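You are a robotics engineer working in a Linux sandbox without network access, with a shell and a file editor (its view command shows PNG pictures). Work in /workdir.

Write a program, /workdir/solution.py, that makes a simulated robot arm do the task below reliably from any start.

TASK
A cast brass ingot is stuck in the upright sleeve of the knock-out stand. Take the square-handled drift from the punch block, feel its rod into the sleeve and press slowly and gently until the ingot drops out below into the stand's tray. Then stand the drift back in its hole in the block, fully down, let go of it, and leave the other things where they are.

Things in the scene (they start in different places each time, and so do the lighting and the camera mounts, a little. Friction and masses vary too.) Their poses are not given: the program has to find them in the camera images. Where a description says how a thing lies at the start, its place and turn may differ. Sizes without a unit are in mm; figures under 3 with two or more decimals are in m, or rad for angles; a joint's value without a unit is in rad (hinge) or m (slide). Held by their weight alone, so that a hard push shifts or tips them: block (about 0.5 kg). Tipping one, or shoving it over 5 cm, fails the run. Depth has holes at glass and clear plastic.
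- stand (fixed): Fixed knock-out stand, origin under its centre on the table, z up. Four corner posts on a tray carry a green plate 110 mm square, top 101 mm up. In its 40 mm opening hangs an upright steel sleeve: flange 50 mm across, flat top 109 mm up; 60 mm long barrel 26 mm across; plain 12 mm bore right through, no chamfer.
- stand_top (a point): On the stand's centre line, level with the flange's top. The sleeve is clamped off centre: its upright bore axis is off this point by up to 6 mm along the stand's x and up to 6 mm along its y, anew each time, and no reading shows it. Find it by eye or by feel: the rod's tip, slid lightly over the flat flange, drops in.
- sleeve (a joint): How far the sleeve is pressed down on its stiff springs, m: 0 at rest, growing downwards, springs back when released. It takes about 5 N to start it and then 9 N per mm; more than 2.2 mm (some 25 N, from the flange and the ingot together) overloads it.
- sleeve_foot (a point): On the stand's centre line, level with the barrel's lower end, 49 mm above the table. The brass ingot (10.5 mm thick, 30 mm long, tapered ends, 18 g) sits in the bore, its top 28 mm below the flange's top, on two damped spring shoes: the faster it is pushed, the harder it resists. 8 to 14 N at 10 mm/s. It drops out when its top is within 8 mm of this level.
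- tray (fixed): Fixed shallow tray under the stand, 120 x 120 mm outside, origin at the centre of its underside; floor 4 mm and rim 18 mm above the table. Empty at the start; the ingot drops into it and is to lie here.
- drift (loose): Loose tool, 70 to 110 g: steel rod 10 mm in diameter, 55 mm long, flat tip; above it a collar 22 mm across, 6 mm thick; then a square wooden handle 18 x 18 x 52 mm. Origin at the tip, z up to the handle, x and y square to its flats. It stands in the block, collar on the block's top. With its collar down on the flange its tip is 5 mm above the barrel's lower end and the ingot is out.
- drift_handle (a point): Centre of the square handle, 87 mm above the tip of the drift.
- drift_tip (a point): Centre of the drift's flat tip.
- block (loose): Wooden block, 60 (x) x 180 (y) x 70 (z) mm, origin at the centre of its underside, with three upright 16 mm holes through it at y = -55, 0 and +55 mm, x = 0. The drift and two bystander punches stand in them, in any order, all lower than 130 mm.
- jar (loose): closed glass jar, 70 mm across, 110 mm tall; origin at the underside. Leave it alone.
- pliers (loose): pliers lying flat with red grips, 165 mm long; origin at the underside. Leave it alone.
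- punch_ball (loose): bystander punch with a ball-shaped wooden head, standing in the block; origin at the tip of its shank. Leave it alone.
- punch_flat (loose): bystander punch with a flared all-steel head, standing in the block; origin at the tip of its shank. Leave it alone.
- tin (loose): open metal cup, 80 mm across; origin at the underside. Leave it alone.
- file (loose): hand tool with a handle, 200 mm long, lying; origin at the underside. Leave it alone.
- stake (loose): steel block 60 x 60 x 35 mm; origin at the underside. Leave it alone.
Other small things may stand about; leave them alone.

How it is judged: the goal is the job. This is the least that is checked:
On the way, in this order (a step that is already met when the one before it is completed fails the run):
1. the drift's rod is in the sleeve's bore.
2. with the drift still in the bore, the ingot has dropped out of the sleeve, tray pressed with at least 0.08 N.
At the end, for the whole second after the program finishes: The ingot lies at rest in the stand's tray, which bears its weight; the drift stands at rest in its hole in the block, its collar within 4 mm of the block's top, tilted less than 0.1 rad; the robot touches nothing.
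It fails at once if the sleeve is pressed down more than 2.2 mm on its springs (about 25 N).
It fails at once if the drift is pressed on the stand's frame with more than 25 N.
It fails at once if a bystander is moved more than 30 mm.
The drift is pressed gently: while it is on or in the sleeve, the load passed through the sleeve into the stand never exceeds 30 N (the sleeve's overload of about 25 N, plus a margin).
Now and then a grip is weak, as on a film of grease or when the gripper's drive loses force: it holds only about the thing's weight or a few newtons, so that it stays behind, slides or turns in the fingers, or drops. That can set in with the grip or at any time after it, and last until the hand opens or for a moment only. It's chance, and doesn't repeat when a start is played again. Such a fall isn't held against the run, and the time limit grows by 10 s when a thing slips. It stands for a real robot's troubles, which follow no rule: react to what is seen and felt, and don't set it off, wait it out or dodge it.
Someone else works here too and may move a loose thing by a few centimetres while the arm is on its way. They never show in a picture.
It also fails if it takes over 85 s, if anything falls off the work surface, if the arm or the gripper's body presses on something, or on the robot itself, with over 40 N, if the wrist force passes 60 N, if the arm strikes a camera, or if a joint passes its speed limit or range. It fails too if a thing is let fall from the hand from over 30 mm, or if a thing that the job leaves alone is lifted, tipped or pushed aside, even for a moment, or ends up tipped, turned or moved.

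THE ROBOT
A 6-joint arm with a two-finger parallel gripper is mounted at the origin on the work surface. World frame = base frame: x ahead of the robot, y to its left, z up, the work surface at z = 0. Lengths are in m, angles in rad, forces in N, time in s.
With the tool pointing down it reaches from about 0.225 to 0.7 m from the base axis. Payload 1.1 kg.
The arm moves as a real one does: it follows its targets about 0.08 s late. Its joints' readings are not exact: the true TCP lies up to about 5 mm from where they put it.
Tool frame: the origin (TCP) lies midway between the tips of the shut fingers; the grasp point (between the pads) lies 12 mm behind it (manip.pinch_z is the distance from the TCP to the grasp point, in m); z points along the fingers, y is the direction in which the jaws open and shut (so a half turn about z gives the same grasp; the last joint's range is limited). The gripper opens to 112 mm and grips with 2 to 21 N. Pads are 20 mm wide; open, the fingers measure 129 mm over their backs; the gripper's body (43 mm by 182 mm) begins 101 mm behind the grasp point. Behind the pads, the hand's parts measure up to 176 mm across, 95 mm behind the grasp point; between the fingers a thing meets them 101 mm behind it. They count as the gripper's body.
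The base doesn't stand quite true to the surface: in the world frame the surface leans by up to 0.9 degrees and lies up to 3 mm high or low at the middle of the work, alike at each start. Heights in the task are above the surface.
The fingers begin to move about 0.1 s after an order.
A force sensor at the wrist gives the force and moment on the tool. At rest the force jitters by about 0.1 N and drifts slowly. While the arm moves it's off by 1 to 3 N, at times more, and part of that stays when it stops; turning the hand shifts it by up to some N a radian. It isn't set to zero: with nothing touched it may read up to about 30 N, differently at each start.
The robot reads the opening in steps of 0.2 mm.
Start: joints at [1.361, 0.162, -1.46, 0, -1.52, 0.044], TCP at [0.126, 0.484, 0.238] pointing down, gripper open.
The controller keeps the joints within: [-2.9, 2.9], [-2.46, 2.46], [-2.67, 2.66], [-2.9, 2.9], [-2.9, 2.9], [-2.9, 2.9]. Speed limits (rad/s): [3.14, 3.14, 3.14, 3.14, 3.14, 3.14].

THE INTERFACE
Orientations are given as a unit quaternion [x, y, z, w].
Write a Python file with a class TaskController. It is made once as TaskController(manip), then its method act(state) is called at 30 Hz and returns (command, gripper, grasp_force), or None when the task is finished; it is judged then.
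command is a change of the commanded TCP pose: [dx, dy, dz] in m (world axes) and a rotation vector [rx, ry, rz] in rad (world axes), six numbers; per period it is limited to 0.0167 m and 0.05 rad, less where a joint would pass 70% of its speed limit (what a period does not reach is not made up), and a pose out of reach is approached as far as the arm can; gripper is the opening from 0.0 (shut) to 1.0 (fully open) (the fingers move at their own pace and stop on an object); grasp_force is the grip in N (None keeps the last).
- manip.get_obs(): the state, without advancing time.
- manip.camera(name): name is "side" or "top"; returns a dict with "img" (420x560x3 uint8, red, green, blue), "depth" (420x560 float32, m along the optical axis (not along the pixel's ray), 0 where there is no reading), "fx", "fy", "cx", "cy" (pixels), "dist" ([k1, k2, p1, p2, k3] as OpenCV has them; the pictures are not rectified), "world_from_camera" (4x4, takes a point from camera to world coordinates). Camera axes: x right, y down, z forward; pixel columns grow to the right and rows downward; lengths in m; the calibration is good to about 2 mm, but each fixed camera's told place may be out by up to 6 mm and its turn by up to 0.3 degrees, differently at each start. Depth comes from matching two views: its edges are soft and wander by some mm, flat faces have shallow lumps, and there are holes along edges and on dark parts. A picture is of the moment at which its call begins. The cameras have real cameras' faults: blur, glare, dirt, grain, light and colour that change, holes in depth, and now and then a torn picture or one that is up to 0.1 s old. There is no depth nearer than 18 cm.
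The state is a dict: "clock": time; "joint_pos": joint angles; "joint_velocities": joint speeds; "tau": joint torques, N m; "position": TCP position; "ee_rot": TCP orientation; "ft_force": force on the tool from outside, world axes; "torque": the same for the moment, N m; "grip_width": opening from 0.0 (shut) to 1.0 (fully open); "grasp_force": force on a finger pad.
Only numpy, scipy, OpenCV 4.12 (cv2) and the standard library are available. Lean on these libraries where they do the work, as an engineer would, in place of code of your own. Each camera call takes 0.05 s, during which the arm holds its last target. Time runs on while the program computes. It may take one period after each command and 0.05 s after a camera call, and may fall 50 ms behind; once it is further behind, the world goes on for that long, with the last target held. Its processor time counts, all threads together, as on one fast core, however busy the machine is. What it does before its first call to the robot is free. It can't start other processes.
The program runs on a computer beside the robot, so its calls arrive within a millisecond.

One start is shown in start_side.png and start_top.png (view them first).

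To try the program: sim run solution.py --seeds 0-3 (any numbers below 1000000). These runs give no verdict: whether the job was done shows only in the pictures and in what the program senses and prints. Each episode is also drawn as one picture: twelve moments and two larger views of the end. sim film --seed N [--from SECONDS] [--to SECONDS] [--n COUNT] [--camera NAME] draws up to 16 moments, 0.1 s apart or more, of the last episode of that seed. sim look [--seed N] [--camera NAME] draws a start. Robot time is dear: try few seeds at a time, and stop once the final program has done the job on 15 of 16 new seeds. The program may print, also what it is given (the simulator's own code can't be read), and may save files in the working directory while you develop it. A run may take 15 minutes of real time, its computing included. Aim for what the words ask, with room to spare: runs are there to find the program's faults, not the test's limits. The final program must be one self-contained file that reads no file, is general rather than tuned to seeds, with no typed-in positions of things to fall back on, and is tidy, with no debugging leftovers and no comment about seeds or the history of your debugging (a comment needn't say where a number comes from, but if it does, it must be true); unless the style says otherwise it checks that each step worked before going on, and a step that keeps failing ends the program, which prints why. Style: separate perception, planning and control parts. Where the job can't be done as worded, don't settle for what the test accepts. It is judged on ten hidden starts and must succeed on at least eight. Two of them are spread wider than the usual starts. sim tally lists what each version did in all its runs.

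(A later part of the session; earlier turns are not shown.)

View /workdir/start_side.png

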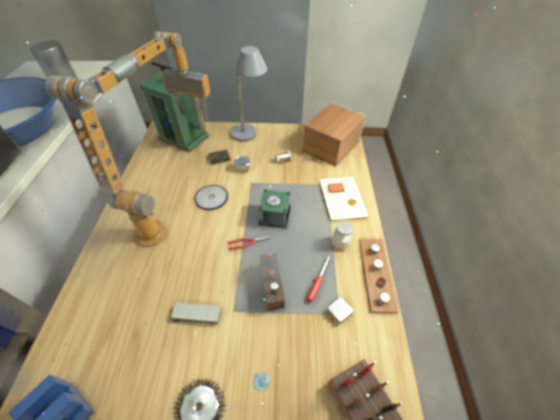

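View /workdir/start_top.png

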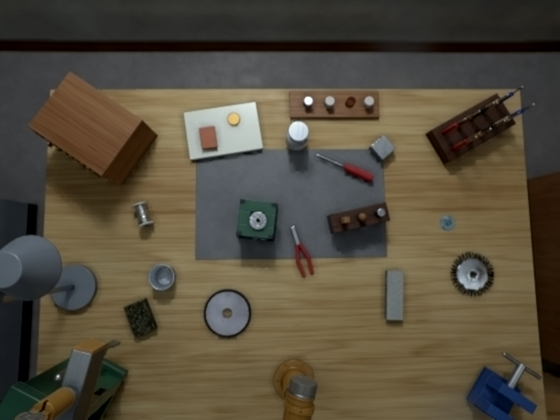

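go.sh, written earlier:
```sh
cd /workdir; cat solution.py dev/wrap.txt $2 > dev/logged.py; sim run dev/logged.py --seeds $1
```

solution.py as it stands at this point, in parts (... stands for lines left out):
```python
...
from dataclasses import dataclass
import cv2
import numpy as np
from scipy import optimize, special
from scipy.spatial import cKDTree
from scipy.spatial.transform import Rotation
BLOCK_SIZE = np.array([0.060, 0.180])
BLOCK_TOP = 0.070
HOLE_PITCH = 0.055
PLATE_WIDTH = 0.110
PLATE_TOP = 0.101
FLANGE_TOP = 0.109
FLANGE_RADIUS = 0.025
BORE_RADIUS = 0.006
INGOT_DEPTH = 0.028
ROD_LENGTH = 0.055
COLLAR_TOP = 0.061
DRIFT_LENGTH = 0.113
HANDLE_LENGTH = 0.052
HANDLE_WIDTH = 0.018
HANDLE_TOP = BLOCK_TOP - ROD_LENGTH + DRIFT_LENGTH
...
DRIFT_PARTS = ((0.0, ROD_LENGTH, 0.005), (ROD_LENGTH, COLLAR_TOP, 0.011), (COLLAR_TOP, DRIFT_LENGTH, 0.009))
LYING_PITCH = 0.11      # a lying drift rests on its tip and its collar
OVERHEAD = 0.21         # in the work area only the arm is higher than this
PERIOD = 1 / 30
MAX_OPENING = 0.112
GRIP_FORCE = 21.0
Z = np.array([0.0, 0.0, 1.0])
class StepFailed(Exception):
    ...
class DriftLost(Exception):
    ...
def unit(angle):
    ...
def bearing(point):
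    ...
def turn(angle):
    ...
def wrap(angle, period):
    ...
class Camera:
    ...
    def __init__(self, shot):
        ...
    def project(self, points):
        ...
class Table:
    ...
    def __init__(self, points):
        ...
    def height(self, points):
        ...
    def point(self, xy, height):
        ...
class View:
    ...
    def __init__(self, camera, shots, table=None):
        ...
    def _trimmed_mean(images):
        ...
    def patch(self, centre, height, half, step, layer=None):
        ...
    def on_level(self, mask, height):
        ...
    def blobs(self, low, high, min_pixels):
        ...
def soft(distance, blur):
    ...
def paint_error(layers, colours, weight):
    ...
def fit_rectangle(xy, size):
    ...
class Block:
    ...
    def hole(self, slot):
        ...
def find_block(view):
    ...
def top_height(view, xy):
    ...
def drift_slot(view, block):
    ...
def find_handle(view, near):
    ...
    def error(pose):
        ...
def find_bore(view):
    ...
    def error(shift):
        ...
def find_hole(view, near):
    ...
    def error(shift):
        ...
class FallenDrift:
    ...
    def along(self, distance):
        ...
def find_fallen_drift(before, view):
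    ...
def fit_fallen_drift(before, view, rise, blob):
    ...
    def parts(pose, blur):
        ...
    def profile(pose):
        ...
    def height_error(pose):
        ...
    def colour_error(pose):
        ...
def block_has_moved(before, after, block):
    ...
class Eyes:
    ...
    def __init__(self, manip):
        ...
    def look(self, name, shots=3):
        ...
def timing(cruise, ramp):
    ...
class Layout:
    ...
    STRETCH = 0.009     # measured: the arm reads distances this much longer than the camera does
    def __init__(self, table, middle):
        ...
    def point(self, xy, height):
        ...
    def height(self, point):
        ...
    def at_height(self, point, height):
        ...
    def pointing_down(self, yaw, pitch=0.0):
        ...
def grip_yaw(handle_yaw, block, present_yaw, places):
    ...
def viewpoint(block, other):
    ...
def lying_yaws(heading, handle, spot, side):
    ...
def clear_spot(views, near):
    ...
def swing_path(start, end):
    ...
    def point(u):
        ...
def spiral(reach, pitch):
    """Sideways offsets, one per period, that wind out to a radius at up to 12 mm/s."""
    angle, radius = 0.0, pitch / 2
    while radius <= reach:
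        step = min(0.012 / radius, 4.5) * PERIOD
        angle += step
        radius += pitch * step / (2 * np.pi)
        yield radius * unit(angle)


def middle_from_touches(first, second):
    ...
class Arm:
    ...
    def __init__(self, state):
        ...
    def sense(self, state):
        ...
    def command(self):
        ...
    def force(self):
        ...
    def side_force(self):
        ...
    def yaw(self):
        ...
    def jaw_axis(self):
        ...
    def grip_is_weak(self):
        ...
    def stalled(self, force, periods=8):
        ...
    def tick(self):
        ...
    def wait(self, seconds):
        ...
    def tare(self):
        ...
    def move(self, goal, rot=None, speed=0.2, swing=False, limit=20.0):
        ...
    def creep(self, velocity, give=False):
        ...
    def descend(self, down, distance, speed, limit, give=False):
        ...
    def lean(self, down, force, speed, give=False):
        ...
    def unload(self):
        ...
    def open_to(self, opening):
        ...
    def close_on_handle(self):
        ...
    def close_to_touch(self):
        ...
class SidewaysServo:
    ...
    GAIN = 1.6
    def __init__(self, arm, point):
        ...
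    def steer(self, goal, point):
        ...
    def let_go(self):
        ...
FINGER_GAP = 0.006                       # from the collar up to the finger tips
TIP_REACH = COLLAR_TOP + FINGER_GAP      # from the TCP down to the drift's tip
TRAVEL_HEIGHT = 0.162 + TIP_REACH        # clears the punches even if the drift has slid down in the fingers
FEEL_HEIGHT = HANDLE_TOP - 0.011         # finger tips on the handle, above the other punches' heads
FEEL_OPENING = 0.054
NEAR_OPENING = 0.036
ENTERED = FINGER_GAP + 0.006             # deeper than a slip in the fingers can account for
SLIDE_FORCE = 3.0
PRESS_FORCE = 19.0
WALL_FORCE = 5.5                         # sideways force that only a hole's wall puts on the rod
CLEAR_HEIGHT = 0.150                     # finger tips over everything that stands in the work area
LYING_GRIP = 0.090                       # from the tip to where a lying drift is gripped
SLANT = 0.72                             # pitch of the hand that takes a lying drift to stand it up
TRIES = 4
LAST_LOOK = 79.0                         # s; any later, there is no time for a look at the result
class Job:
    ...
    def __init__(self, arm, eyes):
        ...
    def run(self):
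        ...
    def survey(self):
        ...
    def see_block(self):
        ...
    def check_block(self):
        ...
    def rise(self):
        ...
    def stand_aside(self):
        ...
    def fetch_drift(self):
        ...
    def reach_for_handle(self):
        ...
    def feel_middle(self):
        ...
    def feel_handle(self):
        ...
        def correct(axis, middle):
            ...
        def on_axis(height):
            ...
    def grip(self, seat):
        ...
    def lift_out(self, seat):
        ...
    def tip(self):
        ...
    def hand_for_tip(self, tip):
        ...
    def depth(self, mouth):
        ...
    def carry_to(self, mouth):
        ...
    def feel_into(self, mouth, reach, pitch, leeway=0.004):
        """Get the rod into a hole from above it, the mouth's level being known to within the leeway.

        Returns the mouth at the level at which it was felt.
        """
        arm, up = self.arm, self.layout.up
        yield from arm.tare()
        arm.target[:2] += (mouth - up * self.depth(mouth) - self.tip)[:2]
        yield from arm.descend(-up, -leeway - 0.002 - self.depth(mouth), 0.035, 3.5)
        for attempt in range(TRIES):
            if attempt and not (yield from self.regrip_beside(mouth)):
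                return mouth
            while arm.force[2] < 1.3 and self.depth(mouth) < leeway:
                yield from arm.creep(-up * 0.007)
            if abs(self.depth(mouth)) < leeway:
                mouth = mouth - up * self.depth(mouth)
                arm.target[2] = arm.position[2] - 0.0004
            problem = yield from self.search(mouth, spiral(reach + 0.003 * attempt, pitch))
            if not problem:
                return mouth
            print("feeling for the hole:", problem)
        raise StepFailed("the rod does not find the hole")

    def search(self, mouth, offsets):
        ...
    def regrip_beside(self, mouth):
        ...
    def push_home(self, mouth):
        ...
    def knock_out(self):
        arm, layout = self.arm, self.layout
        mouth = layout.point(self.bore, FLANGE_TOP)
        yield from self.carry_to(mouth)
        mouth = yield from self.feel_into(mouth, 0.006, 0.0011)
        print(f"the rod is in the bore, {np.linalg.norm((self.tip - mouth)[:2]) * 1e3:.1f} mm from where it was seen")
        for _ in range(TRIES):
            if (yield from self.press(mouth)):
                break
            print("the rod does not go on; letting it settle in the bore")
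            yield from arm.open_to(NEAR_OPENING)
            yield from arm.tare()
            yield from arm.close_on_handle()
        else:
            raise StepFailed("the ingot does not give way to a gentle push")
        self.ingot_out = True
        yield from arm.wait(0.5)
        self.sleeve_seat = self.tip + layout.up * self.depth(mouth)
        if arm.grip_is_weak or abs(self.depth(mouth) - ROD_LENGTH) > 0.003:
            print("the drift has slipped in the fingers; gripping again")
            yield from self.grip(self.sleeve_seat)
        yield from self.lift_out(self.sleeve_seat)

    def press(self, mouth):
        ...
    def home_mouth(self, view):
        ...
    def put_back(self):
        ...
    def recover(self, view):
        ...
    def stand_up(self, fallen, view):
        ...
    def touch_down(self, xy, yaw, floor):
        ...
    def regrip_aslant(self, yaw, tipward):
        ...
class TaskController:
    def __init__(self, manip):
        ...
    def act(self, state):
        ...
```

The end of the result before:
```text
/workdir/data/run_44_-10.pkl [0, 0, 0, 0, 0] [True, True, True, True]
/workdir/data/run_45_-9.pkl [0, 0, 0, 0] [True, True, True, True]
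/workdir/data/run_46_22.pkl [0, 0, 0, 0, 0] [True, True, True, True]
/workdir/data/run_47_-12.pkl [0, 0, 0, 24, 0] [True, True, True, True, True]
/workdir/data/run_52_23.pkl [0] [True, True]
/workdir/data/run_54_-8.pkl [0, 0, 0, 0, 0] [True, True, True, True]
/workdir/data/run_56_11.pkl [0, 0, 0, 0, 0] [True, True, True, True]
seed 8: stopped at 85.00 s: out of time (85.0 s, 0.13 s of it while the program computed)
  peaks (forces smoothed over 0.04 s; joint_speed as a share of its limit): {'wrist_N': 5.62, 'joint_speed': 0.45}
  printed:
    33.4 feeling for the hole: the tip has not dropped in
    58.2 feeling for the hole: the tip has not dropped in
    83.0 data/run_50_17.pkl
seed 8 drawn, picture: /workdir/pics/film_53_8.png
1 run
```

```bash
cd /workdir; python3 - <<'E'
import pickle,numpy as np,cv2
from scipy.spatial.transform import Rotation as R
log,_=pickle.load(open('data/run_50_17.pkl','rb')); ims=[]
T=np.array([l['clock'] for l in log]); tip=np.array([l['position']+R.from_quat(l['ee_rot']).apply([0,0,.067]) for l in log]); c=tip[np.argmax(T>22.5)]
for a,b in((22.5,36),(37,61),(62,83)):
    m=(T>a)&(T<b); im=np.full((660,660,3),255,'u1'); P=(330+(tip[m,:2]-c[:2])*2.4e4).astype('i4')
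    cv2.polylines(im,[P],False,(225,255,225),43)
    z=tip[m,2]-np.median(tip[m,2])
    for p,d in zip(P,z): cv2.circle(im,tuple(map(int,p)),2,(0,0,255) if d<-.00015 else (255,0,0),-1)
    ims.append(im)
cv2.imwrite('pics/z.png',np.hstack(ims))
E
python3 dev/plot.py data/run_50_17.pkl 20 64
```

View /workdir/pics/z.png

View /workdir/pics/p.png

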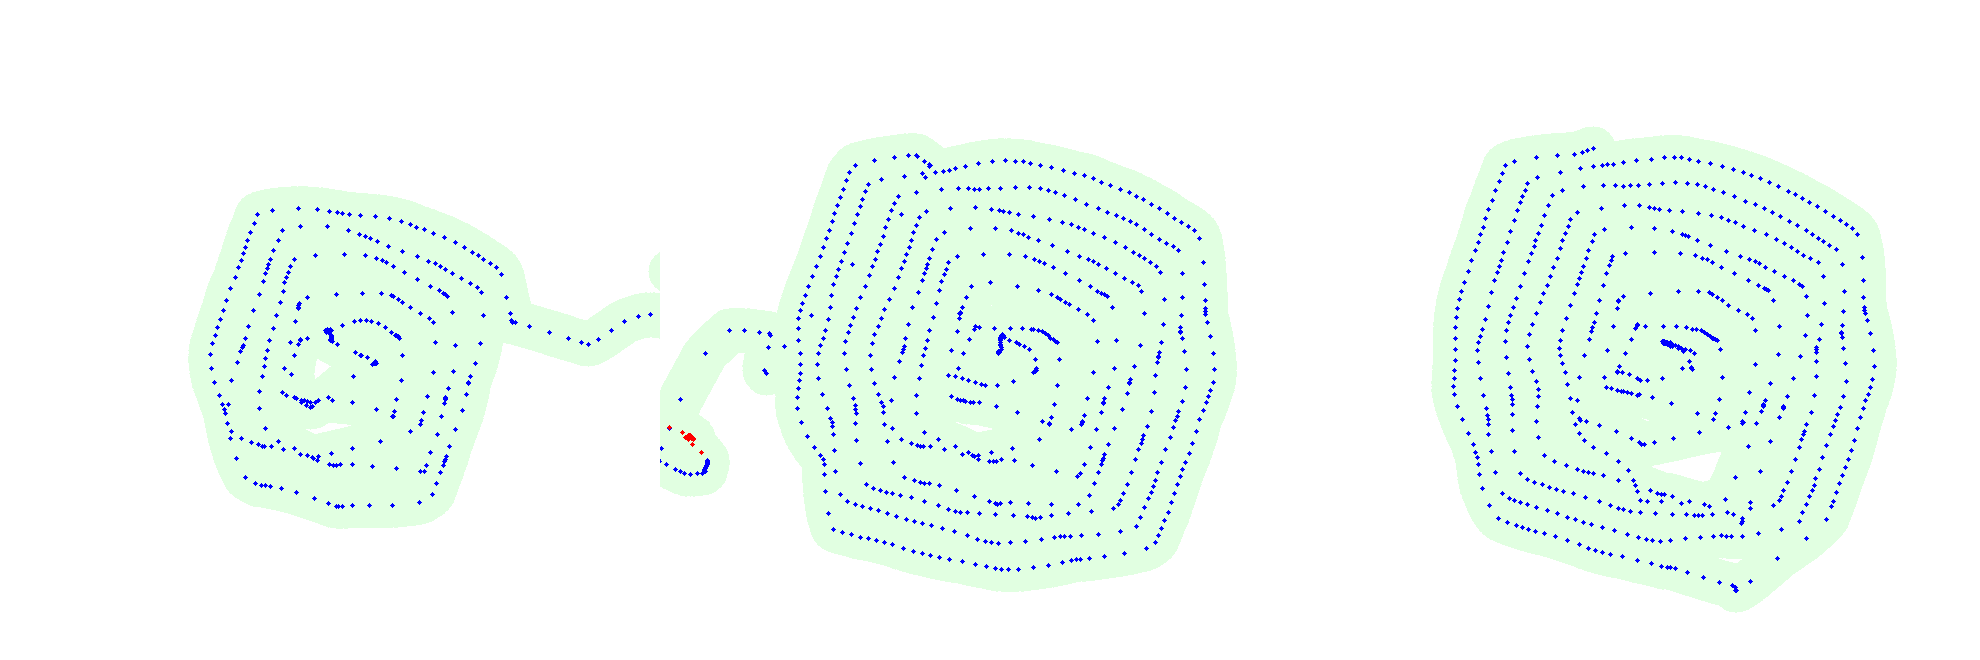

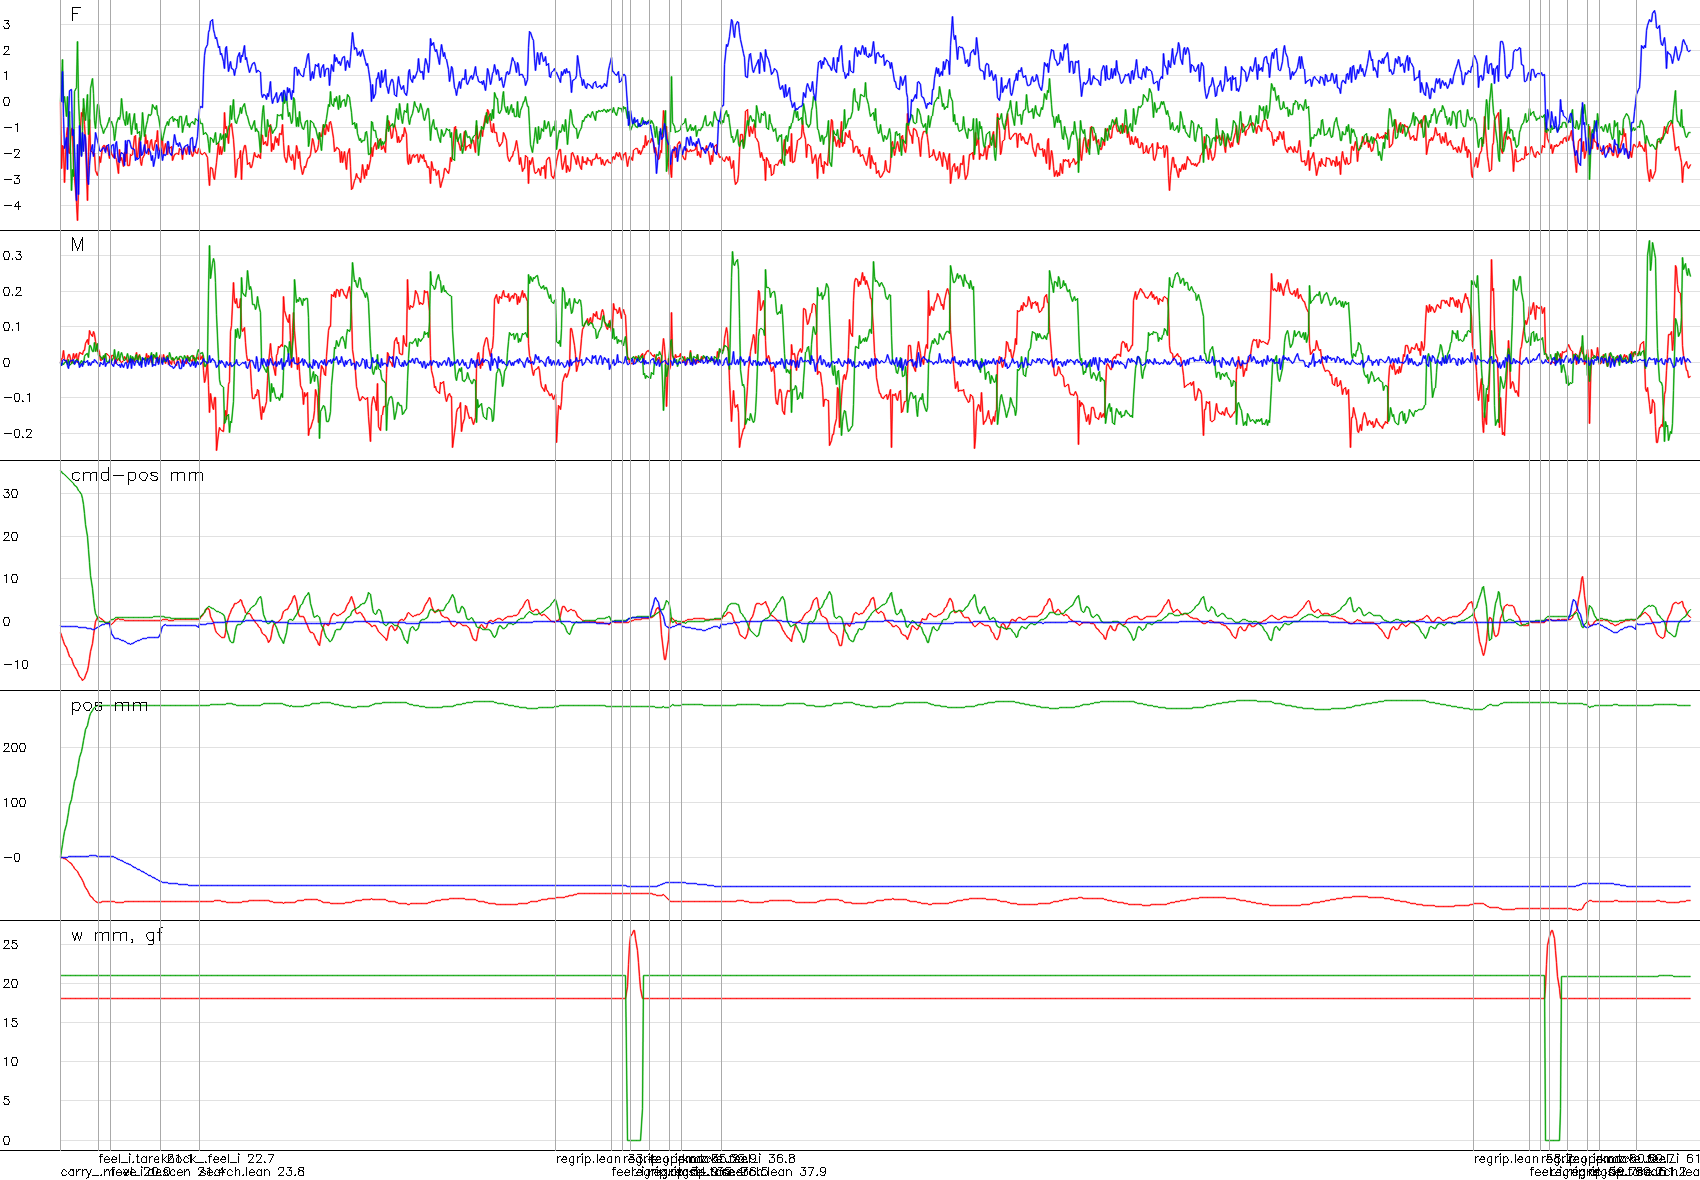

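```bash
cd /workdir; python3 - <<'E'
s=open('solution.py').read()
def rep(a,b):
    global s
    assert s.count(a)==1,(s.count(a),a); s=s.replace(a,b)
rep('''    """Sideways offsets, one per period, that wind out to a radius at up to 12 mm/s."""
    angle, radius = 0.0, pitch / 2
''','''    """Sideways offsets, one per period, that wind out to a radius at up to 12 mm/s.

    The inner turns lie closer than the pitch, since the arm follows small circles less exactly.
    """
    angle, radius = 0.0, pitch / 2
''')
rep("radius += pitch * step / (2 * np.pi)","radius += pitch * min(0.5 + radius / 0.009, 1.0) * step / (2 * np.pi)")
rep("feel_into(mouth, 0.006, 0.0011)","feel_into(mouth, 0.006, 0.0013)")
rep("reach + 0.003 * attempt","reach + 0.004 * attempt")
open('solution.py','w').write(s)
E
rm data/run_*; sh dev/go.sh 200-207 | grep -v -e drawn -e data/
```

```text
seed 200: ran (48.48 s, 0.11 s of it while the program computed)
  peaks (forces smoothed over 0.04 s; joint_speed as a share of its limit): {'wrist_N': 7.2, 'joint_speed': 0.45}
  printed:
    27.7 the rod is in the bore, 2.7 mm from where it was seen
    33.1 pressed 55.0 mm deep; the ingot was felt to drop
    46.8 done: the ingot is out and the drift is seen back in its hole
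seed 201: ran (45.41 s, 0.17 s of it while the program computed)
  peaks (forces smoothed over 0.04 s; joint_speed as a share of its limit): {'wrist_N': 8.93, 'joint_speed': 0.45}
  printed:
    24.8 the rod is in the bore, 0.2 mm from where it was seen
    30.5 pressed 55.3 mm deep; the ingot was felt to drop
    43.6 done: the ingot is out and the drift is seen back in its hole
seed 202: ran (47.9 s, 0.13 s of it while the program computed)
  peaks (forces smoothed over 0.04 s; joint_speed as a share of its limit): {'wrist_N': 8.42, 'joint_speed': 0.45}
  printed:
    16.9 the grip is weak; gripping again
    27.4 the rod is in the bore, 0.9 mm from where it was seen
    32.8 pressed 55.0 mm deep; the ingot was felt to drop
    46.2 done: the ingot is out and the drift is seen back in its hole
seed 203: ran (46.2 s, 0.17 s of it while the program computed)
  peaks (forces smoothed over 0.04 s; joint_speed as a share of its limit): {'wrist_N': 9.82, 'joint_speed': 0.46}
  printed:
    25.2 the rod is in the bore, 0.5 mm from where it was seen
    31.0 pressed 56.2 mm deep; the ingot was felt to drop
    44.5 done: the ingot is out and the drift is seen back in its hole
seed 204: ran (50.38 s, 0.05 s of it while the program computed)
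  peaks (forces smoothed over 0.04 s; joint_speed as a share of its limit): {'wrist_N': 7.28, 'joint_speed': 0.45}
  printed:
    18.1 the grip has gone weak; setting the drift down to grip again
    18.1 18.1 PAD 8.0
    18.2 18.2 PAD 21.0
    29.6 the rod is in the bore, 1.2 mm from where it was seen
    35.0 pressed 55.0 mm deep; the ingot was felt to drop
    48.7 done: the ingot is out and the drift is seen back in its hole
seed 205: ran (45.92 s, 0.05 s of it while the program computed)
  peaks (forces smoothed over 0.04 s; joint_speed as a share of its limit): {'wrist_N': 9.76, 'joint_speed': 0.45}
  printed:
    25.2 the rod is in the bore, 0.7 mm from where it was seen
    30.9 pressed 55.3 mm deep; the ingot was felt to drop
    44.2 done: the ingot is out and the drift is seen back in its hole
seed 206: ran (47.07 s)
  peaks (forces smoothed over 0.04 s; joint_speed as a share of its limit): {'wrist_N': 6.89, 'joint_speed': 0.45}
  printed:
    26.1 the rod is in the bore, 0.8 mm from where it was seen
    31.4 pressed 55.0 mm deep; the ingot was felt to drop
    45.4 done: the ingot is out and the drift is seen back in its hole
seed 207: ran (48.73 s)
  peaks (forces smoothed over 0.04 s; joint_speed as a share of its limit): {'wrist_N': 8.61, 'joint_speed': 0.45}
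  printed:
    27.6 the rod is in the bore, 2.2 mm from where it was seen
    33.1 pressed 55.1 mm deep; the ingot was felt to drop
    47.1 done: the ingot is out and the drift is seen back in its hole
8 run
```

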